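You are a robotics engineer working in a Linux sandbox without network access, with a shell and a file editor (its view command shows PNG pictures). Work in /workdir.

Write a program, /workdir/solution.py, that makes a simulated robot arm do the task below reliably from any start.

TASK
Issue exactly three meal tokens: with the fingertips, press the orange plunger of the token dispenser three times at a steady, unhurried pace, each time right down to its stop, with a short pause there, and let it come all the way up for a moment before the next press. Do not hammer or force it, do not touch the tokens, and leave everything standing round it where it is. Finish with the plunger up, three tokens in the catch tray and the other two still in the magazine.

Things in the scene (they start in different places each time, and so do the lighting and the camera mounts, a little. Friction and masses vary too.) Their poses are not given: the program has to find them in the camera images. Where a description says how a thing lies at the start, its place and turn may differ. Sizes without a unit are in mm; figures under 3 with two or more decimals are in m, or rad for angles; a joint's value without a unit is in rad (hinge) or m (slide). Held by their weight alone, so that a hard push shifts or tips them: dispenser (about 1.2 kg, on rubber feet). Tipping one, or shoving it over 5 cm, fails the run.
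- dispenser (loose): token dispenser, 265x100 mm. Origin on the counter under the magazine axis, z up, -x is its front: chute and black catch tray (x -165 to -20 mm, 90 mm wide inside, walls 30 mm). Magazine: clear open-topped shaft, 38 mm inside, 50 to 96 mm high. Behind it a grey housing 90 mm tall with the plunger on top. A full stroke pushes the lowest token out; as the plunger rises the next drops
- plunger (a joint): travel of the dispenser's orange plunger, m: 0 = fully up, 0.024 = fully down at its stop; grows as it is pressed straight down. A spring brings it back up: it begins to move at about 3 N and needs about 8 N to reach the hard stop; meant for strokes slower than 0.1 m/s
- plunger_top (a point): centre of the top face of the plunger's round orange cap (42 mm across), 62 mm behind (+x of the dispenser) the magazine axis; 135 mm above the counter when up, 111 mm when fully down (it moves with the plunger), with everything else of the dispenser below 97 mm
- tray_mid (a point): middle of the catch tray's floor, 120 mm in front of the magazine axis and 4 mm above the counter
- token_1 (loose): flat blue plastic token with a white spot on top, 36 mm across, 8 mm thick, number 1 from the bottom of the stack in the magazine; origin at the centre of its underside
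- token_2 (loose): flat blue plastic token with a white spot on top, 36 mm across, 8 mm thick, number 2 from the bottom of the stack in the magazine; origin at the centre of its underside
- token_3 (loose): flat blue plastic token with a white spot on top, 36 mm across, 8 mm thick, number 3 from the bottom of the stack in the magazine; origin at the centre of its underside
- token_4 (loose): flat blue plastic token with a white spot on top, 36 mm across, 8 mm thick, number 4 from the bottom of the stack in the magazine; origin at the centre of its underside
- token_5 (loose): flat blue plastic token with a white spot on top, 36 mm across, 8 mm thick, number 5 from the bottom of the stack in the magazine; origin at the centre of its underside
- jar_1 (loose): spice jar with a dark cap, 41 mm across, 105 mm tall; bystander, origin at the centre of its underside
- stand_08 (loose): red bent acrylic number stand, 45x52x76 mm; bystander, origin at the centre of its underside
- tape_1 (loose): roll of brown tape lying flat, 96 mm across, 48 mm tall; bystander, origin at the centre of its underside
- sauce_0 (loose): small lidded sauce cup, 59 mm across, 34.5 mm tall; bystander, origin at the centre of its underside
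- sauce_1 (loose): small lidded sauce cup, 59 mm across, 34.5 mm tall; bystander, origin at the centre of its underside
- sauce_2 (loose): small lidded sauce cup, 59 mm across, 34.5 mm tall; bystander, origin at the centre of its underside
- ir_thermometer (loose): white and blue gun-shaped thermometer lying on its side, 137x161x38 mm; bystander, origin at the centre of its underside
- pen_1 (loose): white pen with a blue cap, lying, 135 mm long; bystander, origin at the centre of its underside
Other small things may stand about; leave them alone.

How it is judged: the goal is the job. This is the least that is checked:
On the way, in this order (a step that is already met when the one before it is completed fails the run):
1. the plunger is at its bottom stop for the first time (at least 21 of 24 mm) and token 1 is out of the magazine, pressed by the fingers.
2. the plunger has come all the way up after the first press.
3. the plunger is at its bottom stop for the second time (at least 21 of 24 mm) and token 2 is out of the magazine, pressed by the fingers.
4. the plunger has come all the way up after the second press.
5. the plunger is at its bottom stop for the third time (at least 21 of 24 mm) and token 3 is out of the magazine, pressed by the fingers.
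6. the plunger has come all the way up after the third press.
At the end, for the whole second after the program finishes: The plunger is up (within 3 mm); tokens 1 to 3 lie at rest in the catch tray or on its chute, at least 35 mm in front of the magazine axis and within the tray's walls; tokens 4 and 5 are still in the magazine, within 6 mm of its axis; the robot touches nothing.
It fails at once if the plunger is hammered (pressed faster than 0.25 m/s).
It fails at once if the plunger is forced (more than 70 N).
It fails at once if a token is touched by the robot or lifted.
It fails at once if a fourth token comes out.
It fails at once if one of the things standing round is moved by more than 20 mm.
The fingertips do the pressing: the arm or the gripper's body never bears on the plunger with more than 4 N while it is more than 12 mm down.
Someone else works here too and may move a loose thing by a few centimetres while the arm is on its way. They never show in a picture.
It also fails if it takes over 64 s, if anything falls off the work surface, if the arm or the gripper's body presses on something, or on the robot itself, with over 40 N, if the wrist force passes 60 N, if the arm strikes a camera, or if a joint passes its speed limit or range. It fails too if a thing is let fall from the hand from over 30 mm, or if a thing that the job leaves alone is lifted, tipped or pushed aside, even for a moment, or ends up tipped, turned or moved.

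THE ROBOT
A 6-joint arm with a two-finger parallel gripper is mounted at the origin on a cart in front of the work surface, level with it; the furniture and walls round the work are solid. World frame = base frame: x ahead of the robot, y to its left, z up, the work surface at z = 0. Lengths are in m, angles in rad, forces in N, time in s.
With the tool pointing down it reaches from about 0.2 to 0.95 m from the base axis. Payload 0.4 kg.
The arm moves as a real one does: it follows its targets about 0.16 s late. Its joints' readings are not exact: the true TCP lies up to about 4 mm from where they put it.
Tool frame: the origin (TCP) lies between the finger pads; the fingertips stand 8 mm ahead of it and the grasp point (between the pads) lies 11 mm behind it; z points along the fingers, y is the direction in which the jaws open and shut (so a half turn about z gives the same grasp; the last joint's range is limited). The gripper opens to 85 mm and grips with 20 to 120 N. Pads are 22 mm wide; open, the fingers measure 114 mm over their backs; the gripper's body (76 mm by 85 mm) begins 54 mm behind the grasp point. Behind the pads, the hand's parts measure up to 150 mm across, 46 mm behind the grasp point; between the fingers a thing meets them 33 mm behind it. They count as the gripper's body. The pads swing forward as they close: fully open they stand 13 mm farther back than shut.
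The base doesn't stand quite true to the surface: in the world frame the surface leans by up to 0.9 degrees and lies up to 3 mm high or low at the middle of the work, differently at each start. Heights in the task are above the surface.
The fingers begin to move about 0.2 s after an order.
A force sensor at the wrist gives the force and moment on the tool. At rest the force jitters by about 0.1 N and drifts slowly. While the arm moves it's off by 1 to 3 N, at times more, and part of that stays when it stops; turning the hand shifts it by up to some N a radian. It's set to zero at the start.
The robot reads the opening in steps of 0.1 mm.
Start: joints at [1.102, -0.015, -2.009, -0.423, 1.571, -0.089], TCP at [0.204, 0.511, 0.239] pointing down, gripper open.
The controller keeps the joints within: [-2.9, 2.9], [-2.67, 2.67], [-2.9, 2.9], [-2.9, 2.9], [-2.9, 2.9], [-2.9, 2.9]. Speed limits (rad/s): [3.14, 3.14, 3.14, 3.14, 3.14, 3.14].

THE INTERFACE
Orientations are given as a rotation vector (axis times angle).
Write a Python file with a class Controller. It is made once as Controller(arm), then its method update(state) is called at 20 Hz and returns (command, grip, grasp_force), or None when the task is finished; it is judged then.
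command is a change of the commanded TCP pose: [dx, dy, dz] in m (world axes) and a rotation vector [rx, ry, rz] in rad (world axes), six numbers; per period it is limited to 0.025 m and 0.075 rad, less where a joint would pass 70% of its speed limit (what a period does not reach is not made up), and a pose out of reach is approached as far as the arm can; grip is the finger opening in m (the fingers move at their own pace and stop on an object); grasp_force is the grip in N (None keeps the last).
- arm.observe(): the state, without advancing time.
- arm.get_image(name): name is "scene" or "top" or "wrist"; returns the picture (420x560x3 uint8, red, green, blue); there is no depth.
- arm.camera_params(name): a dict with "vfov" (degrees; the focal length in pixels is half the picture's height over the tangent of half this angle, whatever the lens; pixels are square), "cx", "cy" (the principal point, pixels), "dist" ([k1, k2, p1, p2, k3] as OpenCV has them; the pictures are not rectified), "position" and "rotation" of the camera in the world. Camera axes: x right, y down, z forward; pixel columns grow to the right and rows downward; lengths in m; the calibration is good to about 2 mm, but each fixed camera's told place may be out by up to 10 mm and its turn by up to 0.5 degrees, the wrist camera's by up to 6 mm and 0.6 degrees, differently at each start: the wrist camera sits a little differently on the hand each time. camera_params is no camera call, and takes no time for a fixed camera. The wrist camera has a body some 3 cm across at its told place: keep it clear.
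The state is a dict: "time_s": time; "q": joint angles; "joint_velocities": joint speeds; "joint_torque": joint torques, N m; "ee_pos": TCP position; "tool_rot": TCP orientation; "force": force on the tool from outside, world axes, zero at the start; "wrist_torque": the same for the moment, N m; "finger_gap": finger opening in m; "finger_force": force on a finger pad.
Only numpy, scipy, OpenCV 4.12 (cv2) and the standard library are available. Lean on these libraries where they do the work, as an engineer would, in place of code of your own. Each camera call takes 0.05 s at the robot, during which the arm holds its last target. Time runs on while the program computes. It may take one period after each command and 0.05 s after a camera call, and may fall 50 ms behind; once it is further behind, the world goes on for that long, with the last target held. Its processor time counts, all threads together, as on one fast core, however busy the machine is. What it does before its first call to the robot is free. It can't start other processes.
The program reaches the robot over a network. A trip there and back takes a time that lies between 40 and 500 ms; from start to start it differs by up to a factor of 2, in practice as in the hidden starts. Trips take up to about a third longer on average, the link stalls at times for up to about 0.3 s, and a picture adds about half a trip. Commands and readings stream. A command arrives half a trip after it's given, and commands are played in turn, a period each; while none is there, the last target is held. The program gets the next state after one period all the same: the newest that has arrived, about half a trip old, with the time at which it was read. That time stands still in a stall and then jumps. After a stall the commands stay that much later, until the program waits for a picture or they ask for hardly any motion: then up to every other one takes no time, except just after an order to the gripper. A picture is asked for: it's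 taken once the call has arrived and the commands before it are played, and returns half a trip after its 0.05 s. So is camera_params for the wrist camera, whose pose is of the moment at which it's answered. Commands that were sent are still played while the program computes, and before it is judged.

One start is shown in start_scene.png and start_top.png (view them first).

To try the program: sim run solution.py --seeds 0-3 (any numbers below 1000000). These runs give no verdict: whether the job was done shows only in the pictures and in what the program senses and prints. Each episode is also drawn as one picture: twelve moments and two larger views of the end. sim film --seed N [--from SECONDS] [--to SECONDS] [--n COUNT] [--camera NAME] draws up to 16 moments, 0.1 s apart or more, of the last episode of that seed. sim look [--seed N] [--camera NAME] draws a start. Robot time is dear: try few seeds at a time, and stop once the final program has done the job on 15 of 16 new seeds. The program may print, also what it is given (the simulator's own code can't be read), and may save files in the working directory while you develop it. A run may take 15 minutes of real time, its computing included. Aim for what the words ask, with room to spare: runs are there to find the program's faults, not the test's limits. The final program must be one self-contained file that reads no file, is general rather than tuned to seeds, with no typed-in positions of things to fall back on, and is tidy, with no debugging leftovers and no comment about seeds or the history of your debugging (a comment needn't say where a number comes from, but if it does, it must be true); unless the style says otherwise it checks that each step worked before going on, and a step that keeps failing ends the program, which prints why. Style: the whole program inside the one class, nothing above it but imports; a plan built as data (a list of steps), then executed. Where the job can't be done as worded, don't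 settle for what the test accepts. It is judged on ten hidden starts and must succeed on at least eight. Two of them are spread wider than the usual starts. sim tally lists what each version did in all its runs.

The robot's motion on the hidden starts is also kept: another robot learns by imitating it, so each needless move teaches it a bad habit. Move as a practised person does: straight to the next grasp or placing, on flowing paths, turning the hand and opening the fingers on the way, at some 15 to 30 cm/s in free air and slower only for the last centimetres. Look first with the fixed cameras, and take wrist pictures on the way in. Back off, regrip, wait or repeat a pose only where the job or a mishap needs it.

View /workdir/start_scene.png

View /workdir/start_top.png

```bash
cd /workdir; ls -la; sim --help; sim run --help; sim look --help; sim film --help; nproc; python3 -V
```

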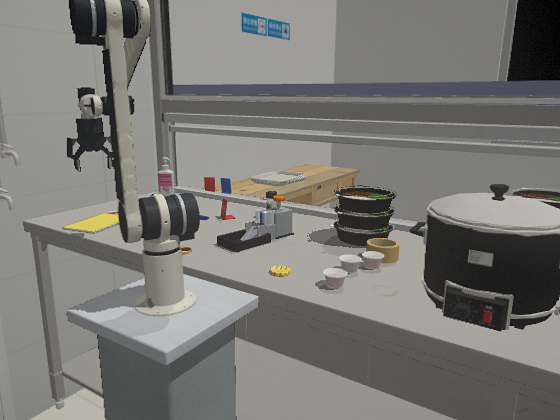

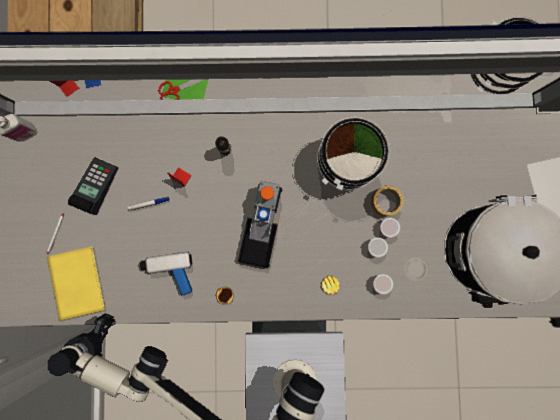

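```text
total 692
drwxr-xr-x  3 agent agent   4096 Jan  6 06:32 .
drwxr-xr-x 23 root  root    4096 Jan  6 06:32 ..
drwxr-xr-x  2 agent agent   4096 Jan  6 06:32 pics
-rw-r--r--  1 agent agent 332862 Jan  1  1970 start_scene.png
-rw-r--r--  1 agent agent 356624 Jan  1  1970 start_top.png
usage: sim [-h] {run,look,film,tally} ...

positional arguments:
  {run,look,film,tally}

options:
  -h, --help            show this help message and exit
usage: sim run [-h] [--seeds SEEDS] [--film] program

positional arguments:
  program

options:
  -h, --help     show this help message and exit
  --seeds SEEDS
  --film
usage: sim look [-h] [--seed SEED] [--camera CAMERA]

options:
  -h, --help       show this help message and exit
  --seed SEED
  --camera CAMERA
usage: sim film [-h] [--seed SEED] [--from START] [--to STOP] [--n N]
                [--camera CAMERA]

options:
  -h, --help       show this help message and exit
  --seed SEED
  --from START
  --to STOP
  --n N
  --camera CAMERA
4
Python 3.13.15
```

```bash
cd /workdir; for s in 1 2 3; do for c in top scene wrist; do sim look --seed $s --camera $c; done; done; ls pics; sim tally
```

```text
picture: /workdir/pics/look_1.png
picture: /workdir/pics/look_2.png
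picture: /workdir/pics/look_3.png
picture: /workdir/pics/look_4.png
picture: /workdir/pics/look_5.png
picture: /workdir/pics/look_6.png
picture: /workdir/pics/look_7.png
picture: /workdir/pics/look_8.png
picture: /workdir/pics/look_9.png
look_1.png
look_2.png
look_3.png
look_4.png
look_5.png
look_6.png
look_7.png
look_8.png
look_9.png
no runs yet
```

```bash
cd /workdir; python3 -c "
import cv2,numpy as np
im=[cv2.imread(f'pics/look_{i}.png') for i in range(1,10)]
print([i.shape for i in im])
cv2.imwrite('m.png',np.vstack([np.hstack(im[i:i+3]) for i in (0,3,6)]))"
```

View /workdir/m.png

```text
[(420, 560, 3), (420, 560, 3), (420, 560, 3), (420, 560, 3), (420, 560, 3), (420, 560, 3), (420, 560, 3), (420, 560, 3), (420, 560, 3)]
```

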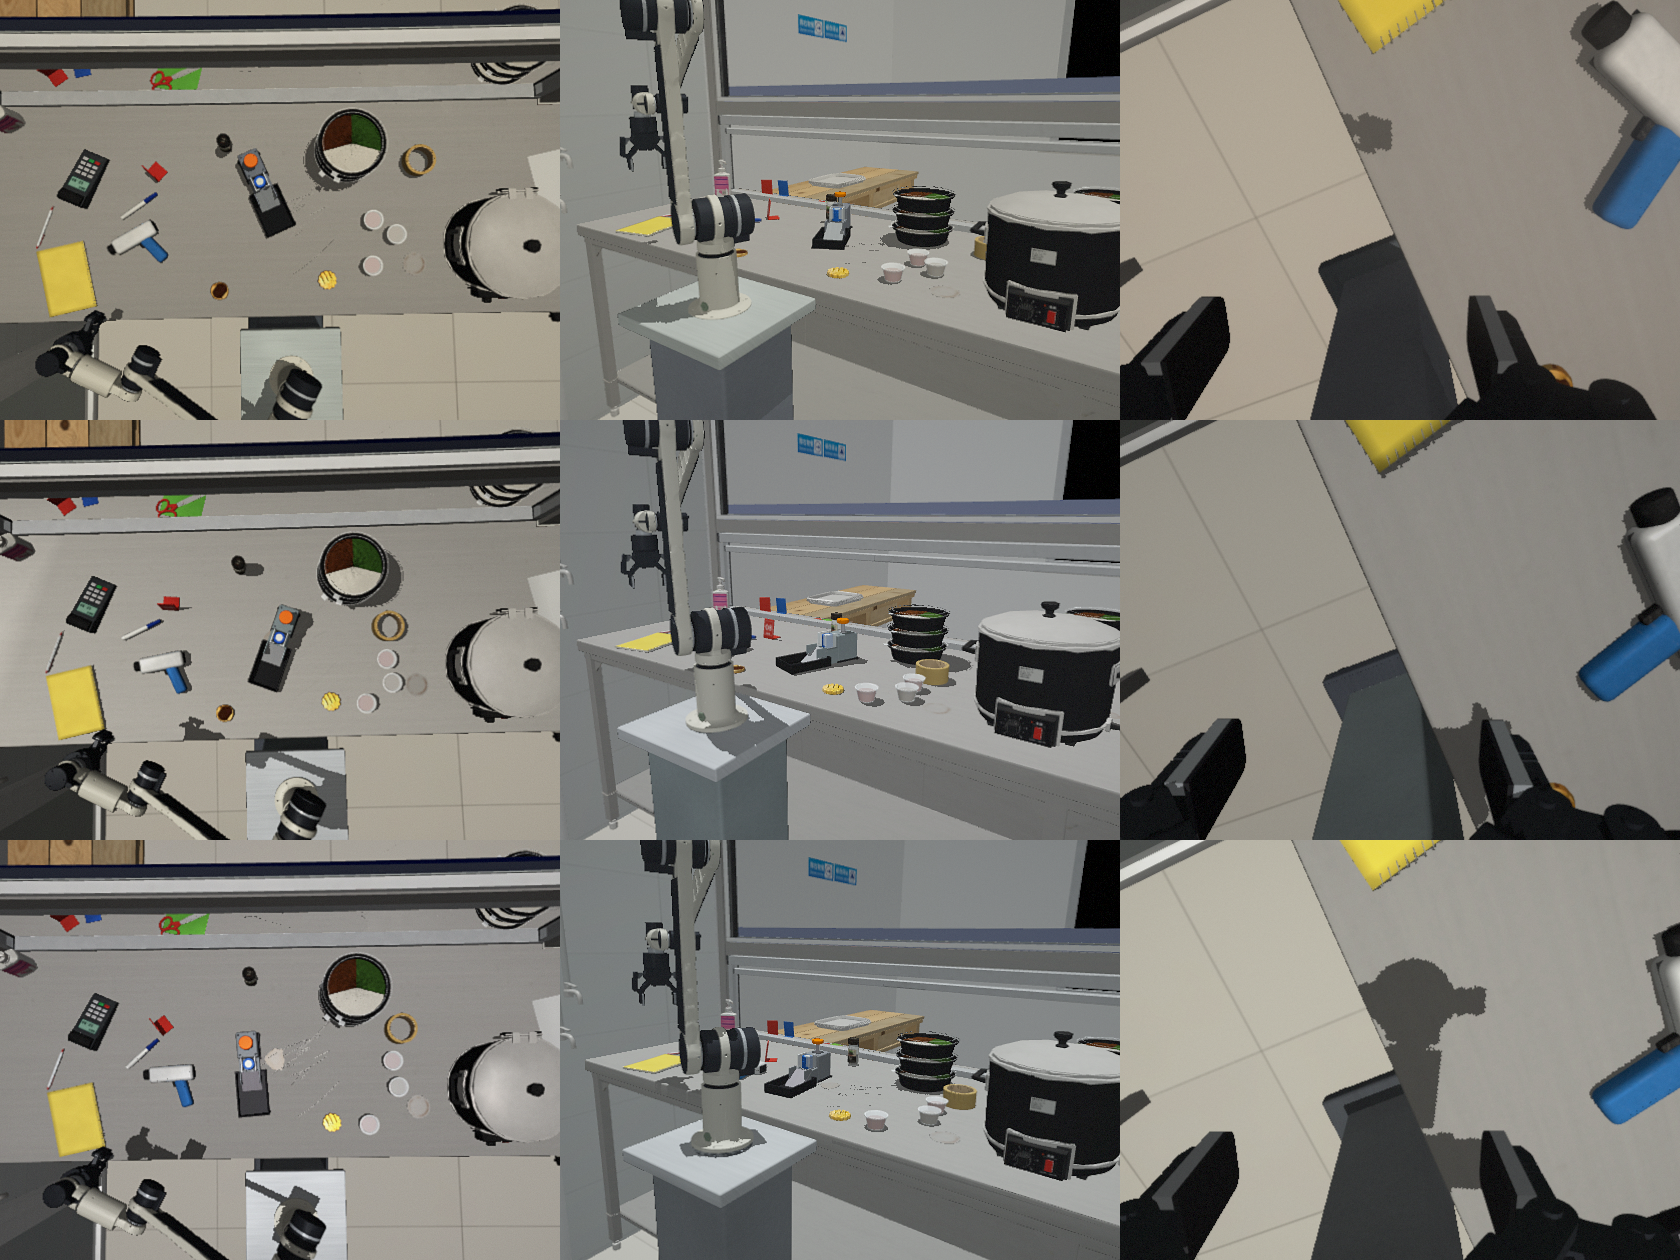

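```bash
cd /workdir; mkdir -p dev; cat > probe.py <<'E'
import numpy as np, cv2, pickle, time
class Controller:
    def __init__(s, arm):
        s.arm=arm; s.n=0
        st=arm.observe(); print(st)
        d={}
        for c in ('top','scene','wrist'):
            im=arm.get_image(c); p=arm.camera_params(c); print(c,p,arm.observe()['time_s']); d[c]=(im,p)
        d['st']=st
        pickle.dump(d,open('/workdir/dev/probe_%d.pkl'%time.time_ns(),'wb'))
    def update(s,st):
        s.n+=1
        print(st['time_s'],st['force'],st['finger_gap'],st['ee_pos'])
        if s.n>30: return None
        return np.zeros(6),0.0,None
E
sim run probe.py --seeds 0; ls dev pics
```

```text
seed 0: ran (4.08 s)
  peaks (forces smoothed over 0.04 s; joint_speed as a share of its limit): {'wrist_N': 0.08, 'joint_speed': 0.0}
  printed:
    {'time_s': 0.0, 'q': array([ 1.1034995 , -0.01504683, -2.01220599, -0.41894678,  1.57192458,
           -0.08920316]), 'joint_velocities': array([ 0.00094691, -0.00089248, -0.00145923, -0.00020355, -0.00139596,
           -0.00032136]), 'joint_torque': array([-1.77498920e-02, -1.68950636e+01,  1.35776396e+01, -2.84014787e+00,
           -5.81496438e-03,  9.99007151e-03]), 'ee_pos': array([0.20187054, 0.50935165, 0.2367053 ]), 'tool_rot': array([ 2.59714682,  1.762919  , -0.01103442]), 'force': array([0., 0., 0.]), 'wrist_torque': array([-2.77024004e-05, -3.89781624e-04,  2.35782958e-04]), 'finger_force': 0.0, 'finger_gap': 0.085344}
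    top {'vfov': 51.11826854078164, 'cx': 278.69253844202433, 'cy': 208.7625740288314, 'dist': array([0.02836755, 0.        , 0.        , 0.        , 0.        ]), 'position': array([0.45358958, 0.04423109, 1.41915709]), 'rotation': array([-2.17752327,  2.1784852 , -0.07793035])} 0.2417
    scene {'vfov': 49.47773554080456, 'cx': 277.51274130111943, 'cy': 210.56704151152428, 'dist': array([0.02705386, 0.        , 0.        , 0.        , 0.        ]), 'position': array([-0.66597518, -0.77725215,  0.447837  ]), 'rotation': array([-1.61457851,  0.91245463, -0.66597482])} 0.5667
    wrist {'vfov': 53.74619579385983, 'cx': 278.77946228491675, 'cy': 209.86070782975148, 'dist': array([0.0012385, 0.       , 0.       , 0.       , 0.       ]), 'position': array([0.24418199, 0.57902017, 0.37150582]), 'rotation': array([ 2.77135324, -0.52779928, -0.08869027])} 1.0917
    1.0917 [0.0665144  0.10572373 0.04355285] 0.085344 [0.20187043 0.50934898 0.2367355 ]
    1.1417 [ 0.0406472  -0.02092063 -0.06766047] 0.085344 [0.20186893 0.50934935 0.23673581]
    1.1917 [-0.1046172  -0.12720779  0.05236054] 0.085344 [0.20187004 0.50934911 0.23673415]
    1.2417 [-0.03521842  0.02967635 -0.01538841] 0.085344 [0.20187086 0.50934997 0.23673786]
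    1.2917 [ 0.06768489 -0.12775369 -0.0569423 ] 0.085344 [0.20186981 0.50935    0.23673528]
    1.3417 [ 0.15612442 -0.06565679 -0.14126813] 0.085344 [0.20187059 0.50934818 0.23673363]
    1.3917 [-0.20415147 -0.09567779 -0.00502116] 0.085344 [0.20187026 0.50934915 0.23673695]
    1.4417 [-0.10969491 -0.06320076 -0.15554615] 0.085344 [0.2018701  0.50934884 0.23673653]
    1.4917 [ 0.00494978 -0.10840886  0.01451466] 0.084836 [0.20187151 0.50935332 0.2367451 ]
    1.5417 [ 0.10411215 -0.0247849  -0.11328199] 0.07874 [0.20186595 0.50934251 0.23672287]
    1.5917 [ 5.56680078e-02 -2.05276711e-05  1.69879358e-01] 0.072009 [0.20187399 0.50935751 0.23675125]
    1.6417 [ 0.13908576 -0.17117979 -0.03702994] 0.065024 [0.20186717 0.50934031 0.23672022]
    1.6917 [ 0.05509255  0.04178292 -0.11121033] 0.057784999999999996 [0.20187161 0.50935466 0.23674661]
    1.7417 [0.01745379 0.05776205 0.10130411] 0.050291999999999996 [0.20186758 0.50934775 0.23673204]
    1.7917 [ 0.03491374  0.18861538 -0.1354801 ] 0.042672 [0.20187021 0.5093466  0.2367315 ]
    1.8417 [-0.0002656   0.06459361 -0.01282034] 0.034798 [0.20187087 0.50935258 0.23674261]
    1.8917 [ 0.18627584  0.09574509 -0.0690485 ] 0.026924 [0.20186666 0.50934444 0.23672609]
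    1.9417 [ 0.16158092  0.14213159 -0.11536877] 0.018923 [0.20187197 0.50935363 0.23674326]
    1.9917 [ 0.11991978  0.22939352 -0.14663727] 0.010922 [0.2018682  0.50934693 0.23673089]
    2.0417 [ 0.05735649  0.02850299 -0.14247367] 0.0034289999999999998 [0.20187044 0.5093501  0.23673835]
    2.0917 [ 0.15663951 -0.00546906 -0.22000536] 0.000127 [0.2018713  0.50935094 0.23673917]
    2.1417 [ 0.19887293  0.18459509 -0.08183537] 0.0 [0.20186892 0.50934679 0.23673092]
    2.1917 [-0.03989626  0.05008099 -0.25804373] 0.0 [0.2018717  0.50935211 0.23674149]
    2.2417 [-0.00493573  0.07632263 -0.07951162] 0.0 [0.20186831 0.50934629 0.23672968]
    2.2917 [-0.10168299  0.27917374 -0.23790759] 0.0 [0.2018702  0.50935119 0.23673956]
    2.3417 [ 0.13522795  0.1568562  -0.14698435] 0.0 [0.20186983 0.50934925 0.23673614]
    2.3917 [ 0.14483355  0.06549149 -0.40584841] 0.0 [0.20186935 0.5093482  0.23673349]
    2.4417 [-0.01334872  0.18399639 -0.16301621] 0.0 [0.20187036 0.5093517  0.23673933]
    2.4917 [ 0.04632324 -0.02995254 -0.29521033] 0.0 [0.20186833 0.50934752 0.23673221]
    2.5417 [-0.01684925  0.07548571 -0.24964115] 0.0 [0.20187002 0.50935087 0.23673906]
    2.5917 [ 0.07248684  0.15143968 -0.27053389] 0.0 [0.20186836 0.50934859 0.23673308]
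seed 0 drawn, picture: /workdir/pics/film_1_0.png
1 run
dev:
probe_1799217304686758443.pkl

pics:
film_1_0.png
look_1.png
look_2.png
look_3.png
look_4.png
look_5.png
look_6.png
look_7.png
look_8.png
look_9.png
```

```bash
cd /workdir; cat > dev/geo.py <<'E'
import numpy as np, cv2, pickle, glob
from scipy.spatial.transform import Rotation as R
np.set_printoptions(precision=4,suppress=True)
def K(p):
    f=210/np.tan(np.radians(p['vfov'])/2); return np.array([[f,0,p['cx']],[0,f,p['cy']],[0,0,1]])
def ray(p,uv):
    x=cv2.undistortPoints(np.array([[uv]],float),K(p),p['dist']).ravel()
    return R.from_rotvec(p['rotation']).apply([*x,1])
def plane(p,uv,z):
    d=ray(p,uv); return p['position']+d*(z-p['position'][2])/d[2]
def proj(p,X):
    c=R.from_rotvec(p['rotation']).inv().apply(np.atleast_2d(X)-p['position'])
    return cv2.projectPoints(c,np.zeros(3),np.zeros(3),K(p),p['dist'])[0].reshape(-1,2)
E
cd dev; python3 -c "
from geo import *
d=pickle.load(open(glob.glob('probe*.pkl')[0],'rb'))
st=d['st'];T=R.from_rotvec(st['tool_rot']);print(T.as_matrix())
w=d['wrist'][1];print(T.inv().apply(w['position']-st['ee_pos']),(T.inv()*R.from_rotvec(w['rotation'])).as_matrix())
t=d['top'][1];s=d['scene'][1]
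P=plane(t,(267,193),.135);print(P,proj(s,P))
print('bowls',plane(t,(354,151),.15))
for z in (.1,.2,.3,.4,.5):
  for v in (35,80,110):
    P=plane(t,(280,v),z);print(z,v,P,proj(s,P))
a=cv2.resize(d['top'][0][150:290,200:340],None,fx=6,fy=6,interpolation=cv2.INTER_CUBIC)
b=cv2.resize(d['scene'][0][150:290,190:330],None,fx=6,fy=6,interpolation=cv2.INTER_CUBIC)
cv2.imwrite('../m.png',np.hstack([a,b])[...,::-1])
print(d['top'][0][193,267],d['top'][0][213,258:268])
"
```

View /workdir/m.png

View /workdir/pics/film_1_0.png

```text
[[ 0.3691  0.9294 -0.0043]
 [ 0.9293 -0.3692 -0.0061]
 [-0.0073 -0.0018 -1.    ]]
[ 0.0794  0.0134 -0.1354] [[ 0.0015 -0.9499 -0.3125]
 [ 1.      0.0013  0.0007]
 [-0.0003 -0.3125  0.9499]]
[0.6012 0.0876 0.135 ] [[270.7164 196.5279]]
bowls [ 0.7226 -0.167   0.15  ]
0.1 35 [1.097  0.0493 0.1   ] [[342.7803 183.1144]]
0.1 80 [0.9548 0.0493 0.1   ] [[327.6819 189.0064]]
0.1 110 [0.8608 0.0494 0.1   ] [[316.6325 193.3181]]
0.2 35 [1.0483 0.0489 0.2   ] [[337.6338 161.3045]]
0.2 80 [0.9168 0.049  0.2   ] [[322.9484 165.6191]]
0.2 110 [0.83  0.049 0.2  ] [[312.2532 168.76  ]]
0.3 35 [0.9995 0.0485 0.3   ] [[332.14   137.9793]]
0.3 80 [0.8788 0.0486 0.3   ] [[317.9242 140.7518]]
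0.3 110 [0.7991 0.0486 0.3   ] [[307.624  142.7585]]
0.4 35 [0.9507 0.0481 0.4   ] [[326.2599 112.9636]]
0.4 80 [0.8408 0.0482 0.4   ] [[312.5789 114.2457]]
0.4 110 [0.7682 0.0482 0.4   ] [[302.7199 115.1669]]
0.5 35 [0.9019 0.0478 0.5   ] [[319.9478  86.0525]]
0.5 80 [0.8028 0.0478 0.5   ] [[306.8773  85.9169]]
0.5 110 [0.7374 0.0478 0.5   ] [[297.5126  85.8164]]
[146 144 138] [[241 120  33]
 [235 109  29]
 [206  93  29]
 [143  67  30]
 [ 78  55  49]
 [ 50  58  59]
 [ 64  71  73]
 [119 129 129]
 [124 132 134]
 [ 82  88  85]]
```

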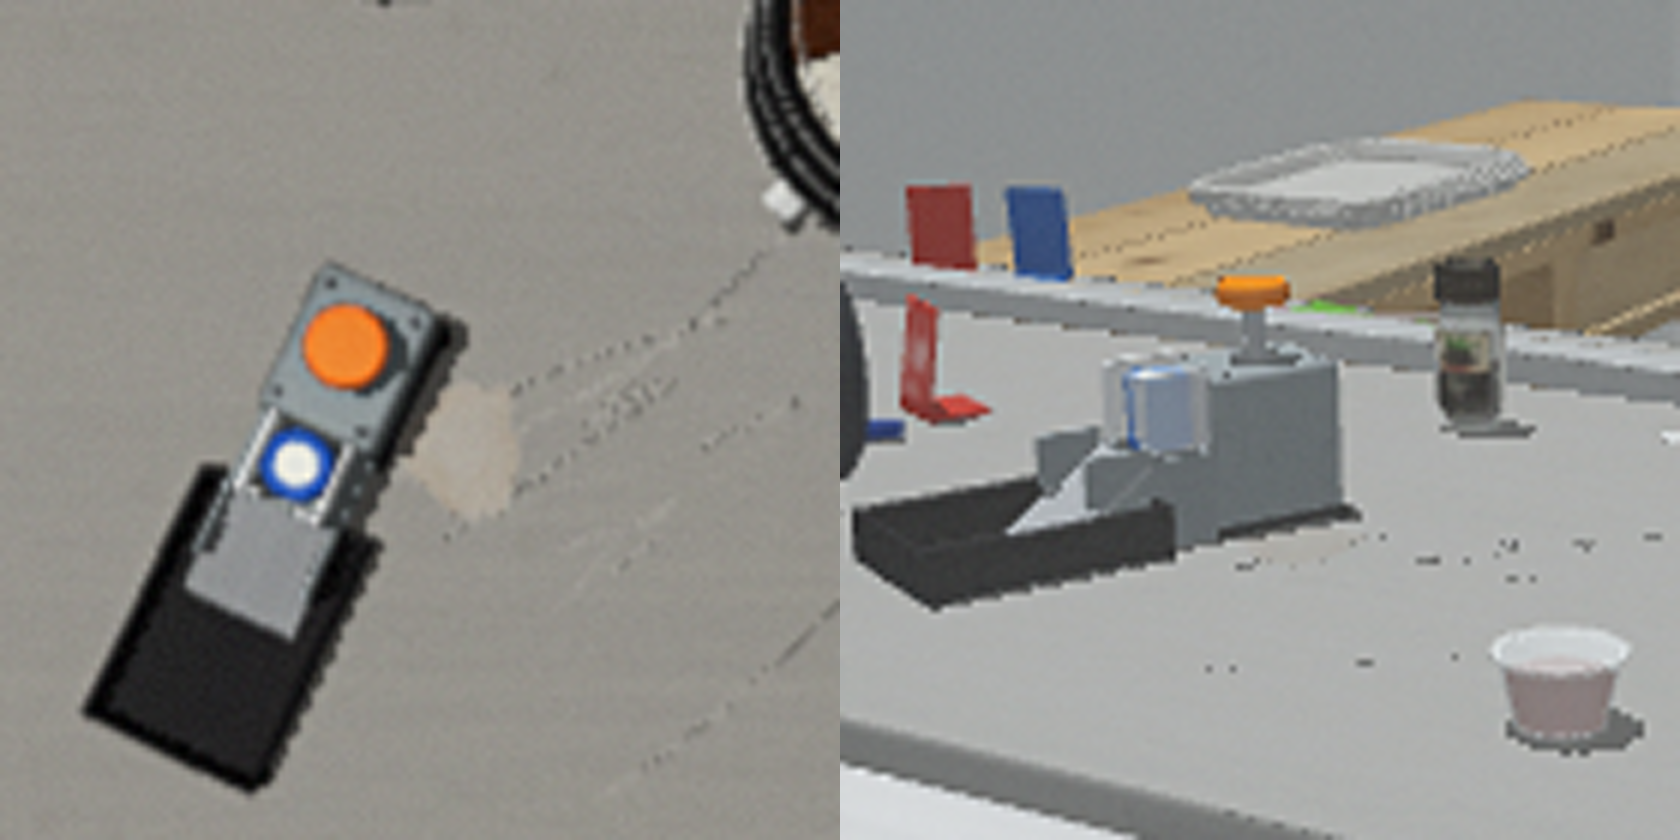

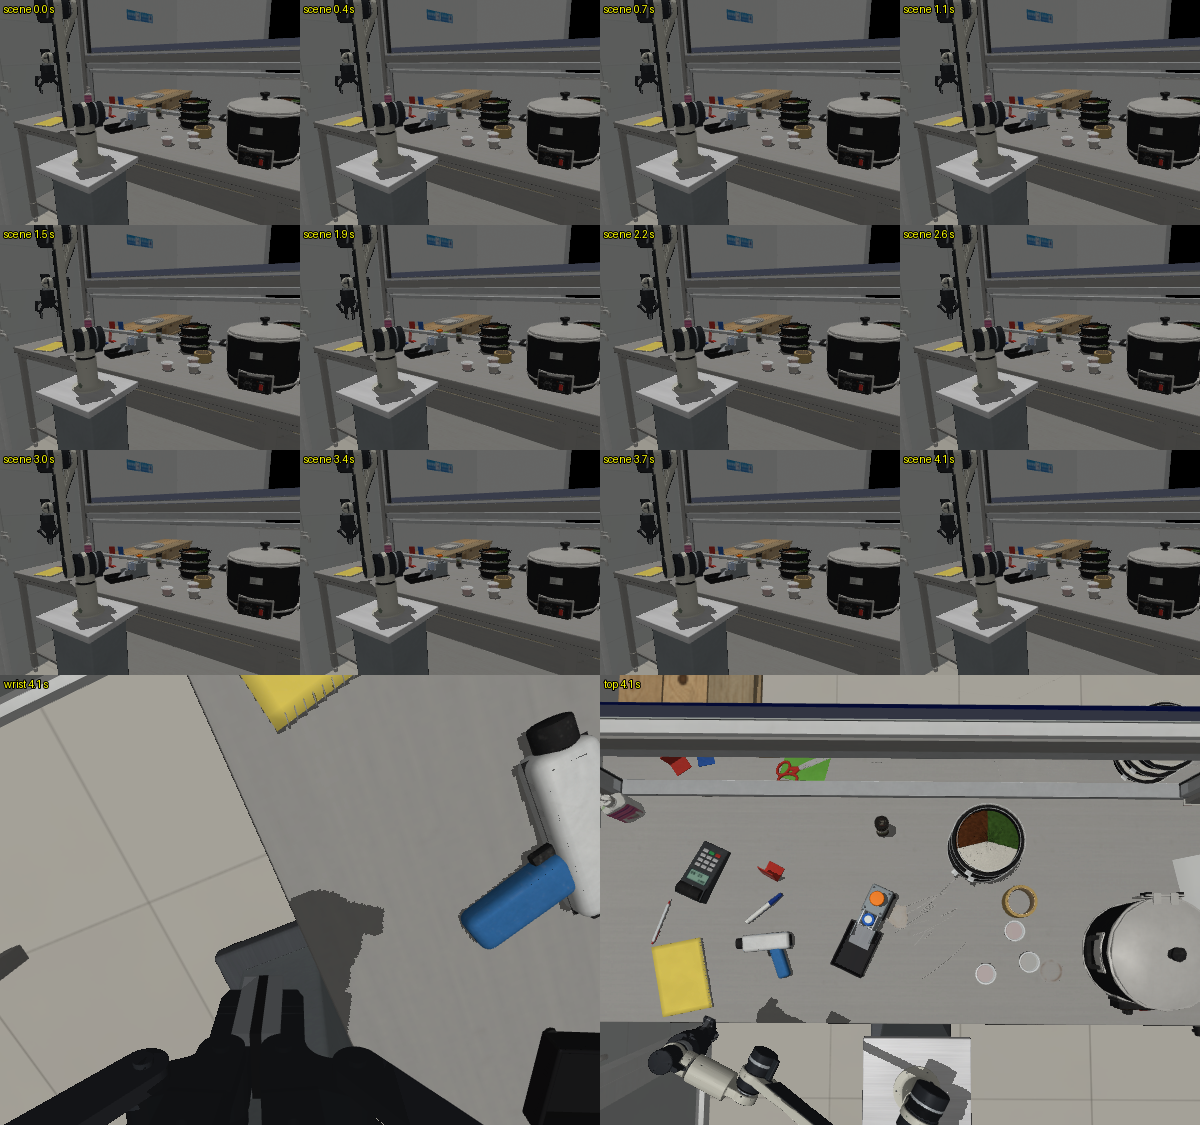

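```bash
cd /workdir; cat > probe.py <<'E'
import numpy as np, cv2, pickle, time, sys
sys.path.insert(0,'/workdir/dev')
from geo import *
class Controller:
    def __init__(s, arm):
        s.arm=arm; s.log=[]; s.pics=[]; s.st=arm.observe(); s.p=s.st['ee_pos'].copy(); s.r=R.from_rotvec(s.st['tool_rot']); s.g=s.run()
    def pic(s,c,tag):
        im=s.arm.get_image(c); a=s.arm.observe(); p=s.arm.camera_params(c); b=s.arm.observe(); s.pics.append((tag,c,im,p,a,b)); return im,p
    def blob(s,im,lo,hi,near=None):
        m=cv2.inRange(cv2.cvtColor(im,cv2.COLOR_RGB2HSV),lo,hi); n,l,stt,c=cv2.connectedComponentsWithStats(m)
        if near is None: return c[1+np.argmax(stt[1:,4])]
        return min([c[i] for i in range(1,n) if stt[i,4]>25],key=lambda x:np.linalg.norm(x-near))
    def move(s,p,r,T):
        p0,r0=s.p.copy(),s.r; rv=(r*r0.inv()).as_rotvec(); n=int(T/.05)
        for i in range(1,n+1):
            u=i/n; u=u**3*(10-15*u+6*u*u); q=p0+u*(p-p0); rr=R.from_rotvec(u*rv)*r0
            c=np.r_[q-s.p,(rr*s.r.inv()).as_rotvec()]; s.p,s.r=q,rr; yield c
    def dz(s,d):
        s.p=s.p+[0,0,d]; return np.array([0,0,d,0,0,0.])
    def wait(s,n):
        for i in range(n): yield np.zeros(6)
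    def run(s):
        s.pic('wrist','start')
        im,p=s.pic('top','start'); u=s.blob(im,(7,180,170),(17,255,255)); cap=plane(p,u,.135); tok=plane(p,s.blob(im,(100,140,80),(125,255,255),u),.09)
        a=np.arctan2(*(cap-tok)[1::-1]); print(cap,tok,a)
        r=R.from_euler('z',a+np.radians(100))*R.from_rotvec([np.pi,0,0])
        yield from s.move(cap+[0,0,.06],r,3.2)
        im,p=s.pic('wrist','hover'); u=s.blob(im,(7,150,120),(19,255,255)); cap=plane(p,u,.133); print(cap)
        yield from s.move(cap+[0,0,.028],r,.8)
        s.pic('wrist','low')
        for k,v in enumerate((.0005,.0015)):
            yield from s.wait(6)
            f0=s.st['force'][2]
            if k==0:
                while s.st['force'][2]-f0<13 and s.p[2]>.103: yield s.dz(-(v if s.p[2]>.124 else .00025))
                zb=s.p[2]
            else:
                while s.p[2]-v>zb+.001: yield s.dz(-v)
            yield from s.wait(20)
            s.pic('wrist','down'); s.pic('scene','down')
            yield from s.move(cap+[0,0,.02],r,1.2)
            yield from s.wait(10)
            s.pic('wrist','up')
        s.pic('top','up')
        yield from s.move(cap+[0,0,.06],r,.8)
        s.pic('wrist','end')
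    def update(s,st):
        s.st=st; s.log.append((st,s.p.copy()))
        c=next(s.g,None)
        if c is None:
            pickle.dump((s.log,s.pics),open('/workdir/dev/p2.pkl','wb')); return None
        return c,0.0,None
E
sim run probe.py --seeds 0; cd dev; cat > plot.py <<'E'
from geo import *
log,pics=pickle.load(open('p2.pkl','rb'))
for s,p in log[55::2]: print('%.2f cmd %.4f z %.4f'%(s['time_s'],p[2],s['ee_pos'][2]),(s['ee_pos']-p)[:2]*1000,s['force'].round(1),s['finger_gap'])
for t,c,im,p,a,b in pics:
    if c=='wrist':
        T=R.from_rotvec(b['tool_rot']);print(t,a['time_s'],b['time_s'],a['ee_pos'],b['ee_pos'],T.inv().apply(p['position']-b['ee_pos']),(T.inv()*R.from_rotvec(p['rotation'])).as_rotvec())
ims=[p[2] for p in pics[2:]]; ims+=[ims[0]*0]*(-len(ims)%3)
cv2.imwrite('../m.png',np.vstack([np.hstack(ims[i:i+3]) for i in range(0,len(ims),3)])[...,::-1])
E
python3 plot.py
```

View /workdir/m.png

```text
seed 0: ran (24.47 s)
  peaks (forces smoothed over 0.04 s; joint_speed as a share of its limit): {'wrist_N': 18.89, 'joint_speed': 0.21}
  printed:
    [0.5593 0.1166 0.135 ] [0.5031 0.1432 0.09  ] -0.4414245464072017
    [0.5505 0.1205 0.133 ]
seed 0 drawn, picture: /workdir/pics/film_2_0.png
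1 run
3.51 cmd 0.1959 z 0.2010 [-27.9912  28.9415] [-0.1  0.4 -0.7] 0.0
3.61 cmd 0.1955 z 0.1999 [-21.3596  22.272 ] [-0.7  0.2 -1.2] 0.0
3.71 cmd 0.1952 z 0.1993 [-14.6796  16.5068] [-0.5 -0.3 -0.1] 0.0
3.81 cmd 0.1950 z 0.1987 [-8.867  11.4071] [-0.4 -0.2 -0.4] 0.0
3.91 cmd 0.1950 z 0.1982 [-4.236   7.2088] [-0.2  0.3 -0.3] 0.0
4.53 cmd 0.1949 z 0.1976 [1.5171 4.3757] [-0.6  1.5 -0.2] 0.0
4.63 cmd 0.1933 z 0.1976 [2.1269 2.8884] [-0.6  0.3 -0. ] 0.0
4.73 cmd 0.1889 z 0.1976 [3.4025 1.7333] [-0.7  0.1  0. ] 0.0
4.83 cmd 0.1819 z 0.1976 [5.3901 0.5867] [-0.9  0.1 -0.1] 0.0
4.93 cmd 0.1741 z 0.1975 [ 8.1564 -0.3372] [-0.7  0.6 -0.1] 0.0
5.03 cmd 0.1671 z 0.1953 [10.1861 -1.2213] [-0.4  0.1  0.4] 0.0
5.13 cmd 0.1627 z 0.1885 [ 9.2525 -1.9091] [-1.2 -0.1 -0.4] 0.0
5.23 cmd 0.1611 z 0.1803 [ 7.0991 -1.3082] [-0.4 -0.3  0.1] 0.0
5.86 cmd 0.1610 z 0.1638 [2.1474 1.4602] [-0.5  0.2  0.1] 0.0
5.96 cmd 0.1610 z 0.1637 [2.1049 1.4682] [-0.6  0.2 -0.1] 0.0
6.06 cmd 0.1610 z 0.1637 [2.0782 1.4704] [-0.5  0.1  0.1] 0.0
6.16 cmd 0.1605 z 0.1637 [2.063  1.4737] [-0.5  0.2  0. ] 0.0
6.26 cmd 0.1595 z 0.1636 [2.0531 1.4736] [-0.5  0.2 -0. ] 0.0
6.36 cmd 0.1585 z 0.1636 [2.049  1.4757] [-0.5  0.1 -0.1] 0.0
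6.46 cmd 0.1575 z 0.1633 [2.0762 1.4788] [-0.6  0.1 -0. ] 0.0
6.56 cmd 0.1565 z 0.1624 [2.0379 1.474 ] [-0.8 -0.2 -0.1] 0.0
6.66 cmd 0.1555 z 0.1614 [2.0157 1.4706] [-0.5  0.3  0.2] 0.0
6.76 cmd 0.1545 z 0.1604 [2.0138 1.4717] [-0.7  0.3  0.2] 0.0
6.86 cmd 0.1535 z 0.1595 [2.0193 1.4713] [-0.8  0.3  0.1] 0.0
6.96 cmd 0.1525 z 0.1585 [2.0242 1.4726] [-0.8  0.3  0.1] 0.0
7.06 cmd 0.1515 z 0.1575 [2.0274 1.4722] [-0.8  0.3  0.1] 0.0
7.16 cmd 0.1505 z 0.1565 [2.0288 1.4744] [-0.7  0.5  0.4] 0.0
7.26 cmd 0.1495 z 0.1555 [2.0309 1.4729] [-0.7  0.4 -0. ] 0.0
7.36 cmd 0.1485 z 0.1545 [2.0315 1.4734] [-0.5  0.1  0. ] 0.0
7.46 cmd 0.1475 z 0.1535 [2.0309 1.4739] [-0.6  0.2  0.1] 0.0
7.56 cmd 0.1465 z 0.1525 [2.0315 1.4726] [-0.3  0.2  0. ] 0.0
7.66 cmd 0.1455 z 0.1515 [2.0317 1.4729] [-0.4  0.4 -0. ] 0.0
7.76 cmd 0.1445 z 0.1505 [2.0318 1.4732] [-0.4  0.5  0. ] 0.0
7.86 cmd 0.1435 z 0.1495 [2.0319 1.4731] [-0.3  0.3  0.2] 0.0
7.96 cmd 0.1425 z 0.1485 [2.0313 1.4735] [-0.5  0.3  0.1] 0.0
8.06 cmd 0.1415 z 0.1475 [2.0326 1.4723] [-0.3  0.3 -0. ] 0.0
8.16 cmd 0.1405 z 0.1465 [2.0304 1.4877] [-0.5  0.2  0.2] 0.0
8.26 cmd 0.1395 z 0.1455 [2.0303 1.4881] [-0.3  0.1  0.3] 0.0
8.36 cmd 0.1385 z 0.1445 [2.0307 1.4899] [-0.7 -0.2  0.3] 0.0
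8.46 cmd 0.1375 z 0.1439 [2.1558 1.5243] [-3.2 -0.1  3.2] 0.0
8.56 cmd 0.1365 z 0.1429 [2.148  1.5291] [-3.  -0.1  3.3] 0.0
8.66 cmd 0.1355 z 0.1419 [2.1551 1.5415] [-3.5 -0.4  3.3] 0.0
8.76 cmd 0.1345 z 0.1408 [2.1553 1.5507] [-3.2 -0.   3.8] 0.0
8.86 cmd 0.1335 z 0.1398 [2.165  1.5663] [-3.8 -0.2  4. ] 0.0
8.96 cmd 0.1325 z 0.1388 [2.1639 1.5746] [-3.8 -0.4  4.5] 0.0
9.06 cmd 0.1315 z 0.1377 [2.1628 1.583 ] [-4.2 -0.4  4.6] 0.0
9.16 cmd 0.1305 z 0.1367 [2.1605 1.5924] [-3.9 -0.3  4.9] 0.0
9.26 cmd 0.1295 z 0.1357 [2.1588 1.6001] [-4.2 -0.4  5.2] 0.0
9.36 cmd 0.1285 z 0.1347 [2.1566 1.6078] [-4.  -0.1  5.3] 0.0
9.46 cmd 0.1275 z 0.1337 [2.1627 1.6214] [-4.3 -0.4  5.6] 0.0
9.56 cmd 0.1265 z 0.1328 [2.1676 1.6327] [-4.3 -0.3  5.6] 0.0
9.66 cmd 0.1255 z 0.1318 [2.1716 1.6445] [-4.5 -0.8  5.9] 0.0
9.76 cmd 0.1245 z 0.1308 [2.1769 1.6553] [-4.7 -0.7  6.1] 0.0
9.86 cmd 0.1237 z 0.1298 [2.1773 1.6657] [-5.1 -0.6  6.2] 0.0
9.96 cmd 0.1232 z 0.1289 [2.1802 1.6757] [-5.1 -0.7  6.5] 0.0
10.06 cmd 0.1227 z 0.1279 [2.1824 1.6852] [-5.  -0.2  6.7] 0.0
10.16 cmd 0.1222 z 0.1271 [2.1828 1.6924] [-5.2 -0.3  6.8] 0.0
10.26 cmd 0.1217 z 0.1265 [2.1866 1.6992] [-5.5 -0.5  6.8] 0.0
10.36 cmd 0.1212 z 0.1260 [2.1883 1.7047] [-5.4 -0.8  7. ] 0.0
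10.46 cmd 0.1207 z 0.1255 [2.1896 1.7109] [-5.5 -0.5  7.1] 0.0
10.56 cmd 0.1202 z 0.1250 [2.1929 1.7152] [-5.7 -0.4  7.3] 0.0
10.66 cmd 0.1197 z 0.1246 [2.1947 1.7219] [-5.4 -0.7  7.3] 0.0
10.76 cmd 0.1192 z 0.1241 [2.1978 1.7262] [-5.9 -0.7  7.5] 0.0
10.86 cmd 0.1187 z 0.1236 [2.198  1.7318] [-5.9 -0.5  7.6] 0.0
10.96 cmd 0.1182 z 0.1231 [2.2011 1.7372] [-5.9 -0.5  7.4] 0.0
11.06 cmd 0.1177 z 0.1226 [2.202  1.7415] [-5.9 -0.7  7.6] 0.0
11.16 cmd 0.1172 z 0.1221 [2.2047 1.7478] [-6.4 -0.5  7.6] 0.0
11.26 cmd 0.1167 z 0.1216 [2.2059 1.753 ] [-6.5 -0.8  7.7] 0.0
11.36 cmd 0.1162 z 0.1212 [2.2079 1.757 ] [-6.6 -0.6  7.7] 0.0
11.46 cmd 0.1157 z 0.1207 [2.2044 1.7592] [-6.2 -0.7  7.7] 0.0
11.56 cmd 0.1152 z 0.1203 [2.3527 1.7718] [-6.  -0.6  7.9] 0.0
11.66 cmd 0.1147 z 0.1200 [2.4299 1.8171] [-7.7 -0.7 10. ] 0.0
11.76 cmd 0.1142 z 0.1199 [2.5473 1.8778] [-10.   -1.   12.6] 0.0
11.86 cmd 0.1140 z 0.1199 [2.8241 1.9472] [-9.1 -0.9 12.9] 0.0
11.96 cmd 0.1140 z 0.1199 [3.1217 2.0329] [-9.9 -1.1 14.3] 0.0
12.06 cmd 0.1140 z 0.1199 [3.4257 2.1188] [-10.3  -1.   15.3] 0.0
12.16 cmd 0.1140 z 0.1199 [3.6046 2.1685] [-10.6  -1.   15.8] 0.0
12.26 cmd 0.1140 z 0.1199 [3.6575 2.1835] [-10.5  -1.1  15.9] 0.0
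12.36 cmd 0.1140 z 0.1199 [3.6725 2.1883] [-10.5  -1.2  15.7] 0.0
12.46 cmd 0.1140 z 0.1199 [3.6758 2.1893] [-10.8  -1.1  15.8] 0.0
12.56 cmd 0.1140 z 0.1199 [3.6748 2.1898] [-10.7  -1.1  15.9] 0.0
12.66 cmd 0.1140 z 0.1199 [3.6749 2.1892] [-10.5  -1.   16.2] 0.0
12.76 cmd 0.1140 z 0.1199 [3.6761 2.1903] [-10.7  -1.2  16. ] 0.0
13.72 cmd 0.1140 z 0.1199 [3.6761 2.1899] [-10.8  -1.1  15.9] 0.0
13.82 cmd 0.1147 z 0.1199 [3.6753 2.19  ] [-10.5  -1.1  15.9] 0.0
13.92 cmd 0.1168 z 0.1199 [3.6754 2.1888] [-10.8  -1.1  15.9] 0.0
14.02 cmd 0.1206 z 0.1199 [3.6762 2.1895] [-10.7  -1.1  16. ] 0.0
14.12 cmd 0.1258 z 0.1199 [3.6754 2.1898] [-10.6  -1.3  16. ] 0.0
14.22 cmd 0.1319 z 0.1200 [3.3148 2.0168] [-3.2 -0.3  9.4] 0.0
14.32 cmd 0.1382 z 0.1219 [3.103  1.9546] [1.3 0.5 6.8] -0.0
14.42 cmd 0.1440 z 0.1260 [3.0723 1.9115] [2.7 0.5 5.5] -0.0
14.52 cmd 0.1485 z 0.1313 [3.0314 1.8498] [3.5 1.  4.5] -0.0
14.62 cmd 0.1514 z 0.1368 [2.2943 1.6596] [2.6 0.4 3.3] -0.0
14.72 cmd 0.1528 z 0.1421 [1.4212 1.4575] [1.5 0.3 2.4] -0.0
14.82 cmd 0.1530 z 0.1457 [-0.0896  1.2235] [-0.9  0.2 -0.3] 0.0
14.92 cmd 0.1530 z 0.1494 [-0.0937  1.6516] [-0.6 -0.2 -0.4] 0.0
15.02 cmd 0.1530 z 0.1526 [0.7816 1.6421] [-0.9  0.  -0.2] 0.0
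15.12 cmd 0.1530 z 0.1542 [1.2569 1.6144] [-0.8  0.2  0.1] 0.0
15.22 cmd 0.1530 z 0.1548 [1.5157 1.5915] [-0.8  0.1 -0. ] 0.0
15.32 cmd 0.1530 z 0.1551 [1.6965 1.5763] [-0.7 -0.   0. ] 0.0
15.94 cmd 0.1530 z 0.1556 [1.9771 1.5469] [-0.7  0.2 -0.1] 0.0
16.04 cmd 0.1530 z 0.1556 [1.9806 1.5446] [-0.7 -0.1 -0.1] 0.0
16.14 cmd 0.1530 z 0.1556 [1.9828 1.5449] [-0.6  0.1 -0.1] 0.0
16.24 cmd 0.1500 z 0.1556 [1.9838 1.5463] [-0.9  0.  -0. ] 0.0
16.34 cmd 0.1470 z 0.1556 [1.9823 1.5452] [-0.7 -0.  -0.2] 0.0
16.44 cmd 0.1440 z 0.1556 [1.9831 1.5456] [-0.8 -0.  -0.2] 0.0
16.54 cmd 0.1410 z 0.1559 [2.8985 1.6619] [-0.8  0.1  0.2] 0.0
16.64 cmd 0.1380 z 0.1543 [3.9227 1.7973] [-0.6  0.4  0.4] 0.0
16.74 cmd 0.1350 z 0.1504 [3.4707 1.7395] [-0.7  0.4  0.1] 0.0
16.84 cmd 0.1320 z 0.1463 [2.8618 1.6567] [-0.2  0.2  0.1] 0.0
16.94 cmd 0.1290 z 0.1431 [2.7583 1.674 ] [-3.2 -0.5  3.6] 0.0
17.04 cmd 0.1260 z 0.1401 [2.7299 1.6896] [-3.3 -0.4  4.8] 0.0
17.14 cmd 0.1230 z 0.1369 [2.7108 1.7059] [-2.9  0.4  5.2] 0.0
17.24 cmd 0.1200 z 0.1338 [2.6982 1.7233] [-3.1  0.   5.6] 0.0
17.34 cmd 0.1170 z 0.1309 [2.7078 1.7468] [-3.6  0.   5.9] 0.0
17.44 cmd 0.1155 z 0.1279 [2.7139 1.7682] [-4.3 -0.2  6.3] 0.0
17.54 cmd 0.1155 z 0.1250 [2.7199 1.7911] [-4.8  0.3  7. ] 0.0
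17.64 cmd 0.1155 z 0.1221 [2.7205 1.8114] [-5.   0.5  7.3] 0.0
17.74 cmd 0.1155 z 0.1202 [2.7098 1.8209] [-5.5  0.5  7.8] 0.0
17.84 cmd 0.1155 z 0.1200 [2.9419 1.8425] [-6.2  0.6  9.3] 0.0
17.94 cmd 0.1155 z 0.1200 [2.9764 1.8608] [-7.1  0.3  9.9] 0.0
18.04 cmd 0.1155 z 0.1200 [2.9787 1.8628] [-7.1  0.4 10.1] 0.0
18.14 cmd 0.1155 z 0.1200 [2.9808 1.8627] [-7.1  0.3 10.3] 0.0
18.24 cmd 0.1155 z 0.1200 [2.9794 1.863 ] [-7.1  0.3 10. ] 0.0
18.34 cmd 0.1155 z 0.1200 [2.9801 1.8641] [-7.   0.3 10.1] 0.0
19.29 cmd 0.1155 z 0.1200 [2.9796 1.8644] [-7.2  0.2 10.1] 0.0
19.39 cmd 0.1162 z 0.1200 [2.9806 1.8634] [-7.1  0.5 10.3] 0.0
19.49 cmd 0.1182 z 0.1200 [2.9796 1.8632] [-6.9  0.2 10.1] 0.0
19.59 cmd 0.1218 z 0.1200 [2.9798 1.8645] [-7.1  0.4 10.1] 0.0
19.69 cmd 0.1268 z 0.1200 [2.98   1.8631] [-7.   0.3 10.2] 0.0
19.79 cmd 0.1327 z 0.1202 [2.7462 1.7897] [-1.7  1.1  7.1] 0.0
19.89 cmd 0.1388 z 0.1227 [2.6589 1.7545] [0.3 1.  6.4] 0.0
19.99 cmd 0.1443 z 0.1268 [2.6329 1.7206] [1.8 1.  5.5] -0.0
20.09 cmd 0.1487 z 0.1319 [2.5859 1.6772] [3.1 1.  4. ] -0.0
20.19 cmd 0.1515 z 0.1377 [2.2649 1.5633] [2.8 0.7 3.6] -0.0
20.29 cmd 0.1528 z 0.1428 [1.4607 1.3941] [1.5 0.4 2.4] -0.0
20.39 cmd 0.1530 z 0.1458 [-0.2449  1.1918] [-0.7  0.  -0.3] 0.0
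20.49 cmd 0.1530 z 0.1497 [0.0783 1.2358] [-0.8  0.1 -0.2] 0.0
20.59 cmd 0.1530 z 0.1528 [0.9002 1.3431] [-0.1  0.2 -0.1] 0.0
20.69 cmd 0.1530 z 0.1543 [1.3325 1.3949] [-0.2  0.2 -0. ] 0.0
20.79 cmd 0.1530 z 0.1549 [1.565  1.4281] [-0.5  0.1 -0.1] 0.0
20.89 cmd 0.1530 z 0.1552 [1.7297 1.4474] [-0.6  0.  -0.1] 0.0
21.85 cmd 0.1536 z 0.1556 [2.0129 1.4091] [-0.5  0.3 -0. ] 0.0
21.95 cmd 0.1571 z 0.1556 [2.0151 1.4032] [-0.7  0.3 -0.1] 0.0
22.05 cmd 0.1640 z 0.1556 [2.0091 1.3997] [-0.6  0.4 -0. ] 0.0
22.15 cmd 0.1730 z 0.1562 [1.9818 1.3935] [-0.7  0.4 -0.5] 0.0
22.25 cmd 0.1820 z 0.1588 [1.8546 1.3764] [-1.   0.2 -0.4] 0.0
22.35 cmd 0.1889 z 0.1645 [1.915  1.3854] [-0.7  0.8 -0.5] 0.0
22.45 cmd 0.1924 z 0.1726 [2.1174 1.4123] [-0.6  0.5 -0.1] 0.0
22.55 cmd 0.1930 z 0.1815 [2.316  1.4393] [-0.7  0.  -0.5] 0.0
start 0.2417 0.425 [0.2019 0.5093 0.2367] [0.2019 0.5093 0.2367] [ 0.0794  0.0134 -0.1354] [-0.2498 -0.249   1.555 ]
hover 4.3 4.4833 [0.5611 0.1184 0.1976] [0.561  0.1197 0.1976] [ 0.0794  0.0134 -0.1354] [-0.2498 -0.249   1.5549]
low 5.6167 5.8083 [0.5528 0.1218 0.1641] [0.5527 0.122  0.1638] [ 0.0794  0.0134 -0.1354] [-0.2498 -0.249   1.555 ]
down 13.1417 13.3333 [0.5542 0.1227 0.1199] [0.5542 0.1227 0.1199] [ 0.0794  0.0134 -0.1354] [-0.2498 -0.249   1.555 ]
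up 15.65 15.8417 [0.5525 0.1221 0.1555] [0.5525 0.1221 0.1556] [ 0.0794  0.0134 -0.1354] [-0.2498 -0.249   1.555 ]
down 18.725 18.9167 [0.5535 0.1224 0.12  ] [0.5535 0.1224 0.12  ] [ 0.0794  0.0134 -0.1354] [-0.2498 -0.249   1.555 ]
up 21.2333 21.4167 [0.5525 0.1221 0.1555] [0.5525 0.1221 0.1556] [ 0.0794  0.0134 -0.1354] [-0.2498 -0.249   1.555 ]
end 22.8917 23.0833 [0.5526 0.1219 0.1952] [0.5525 0.1219 0.1953] [ 0.0794  0.0134 -0.1354] [-0.2498 -0.249   1.555 ]
```

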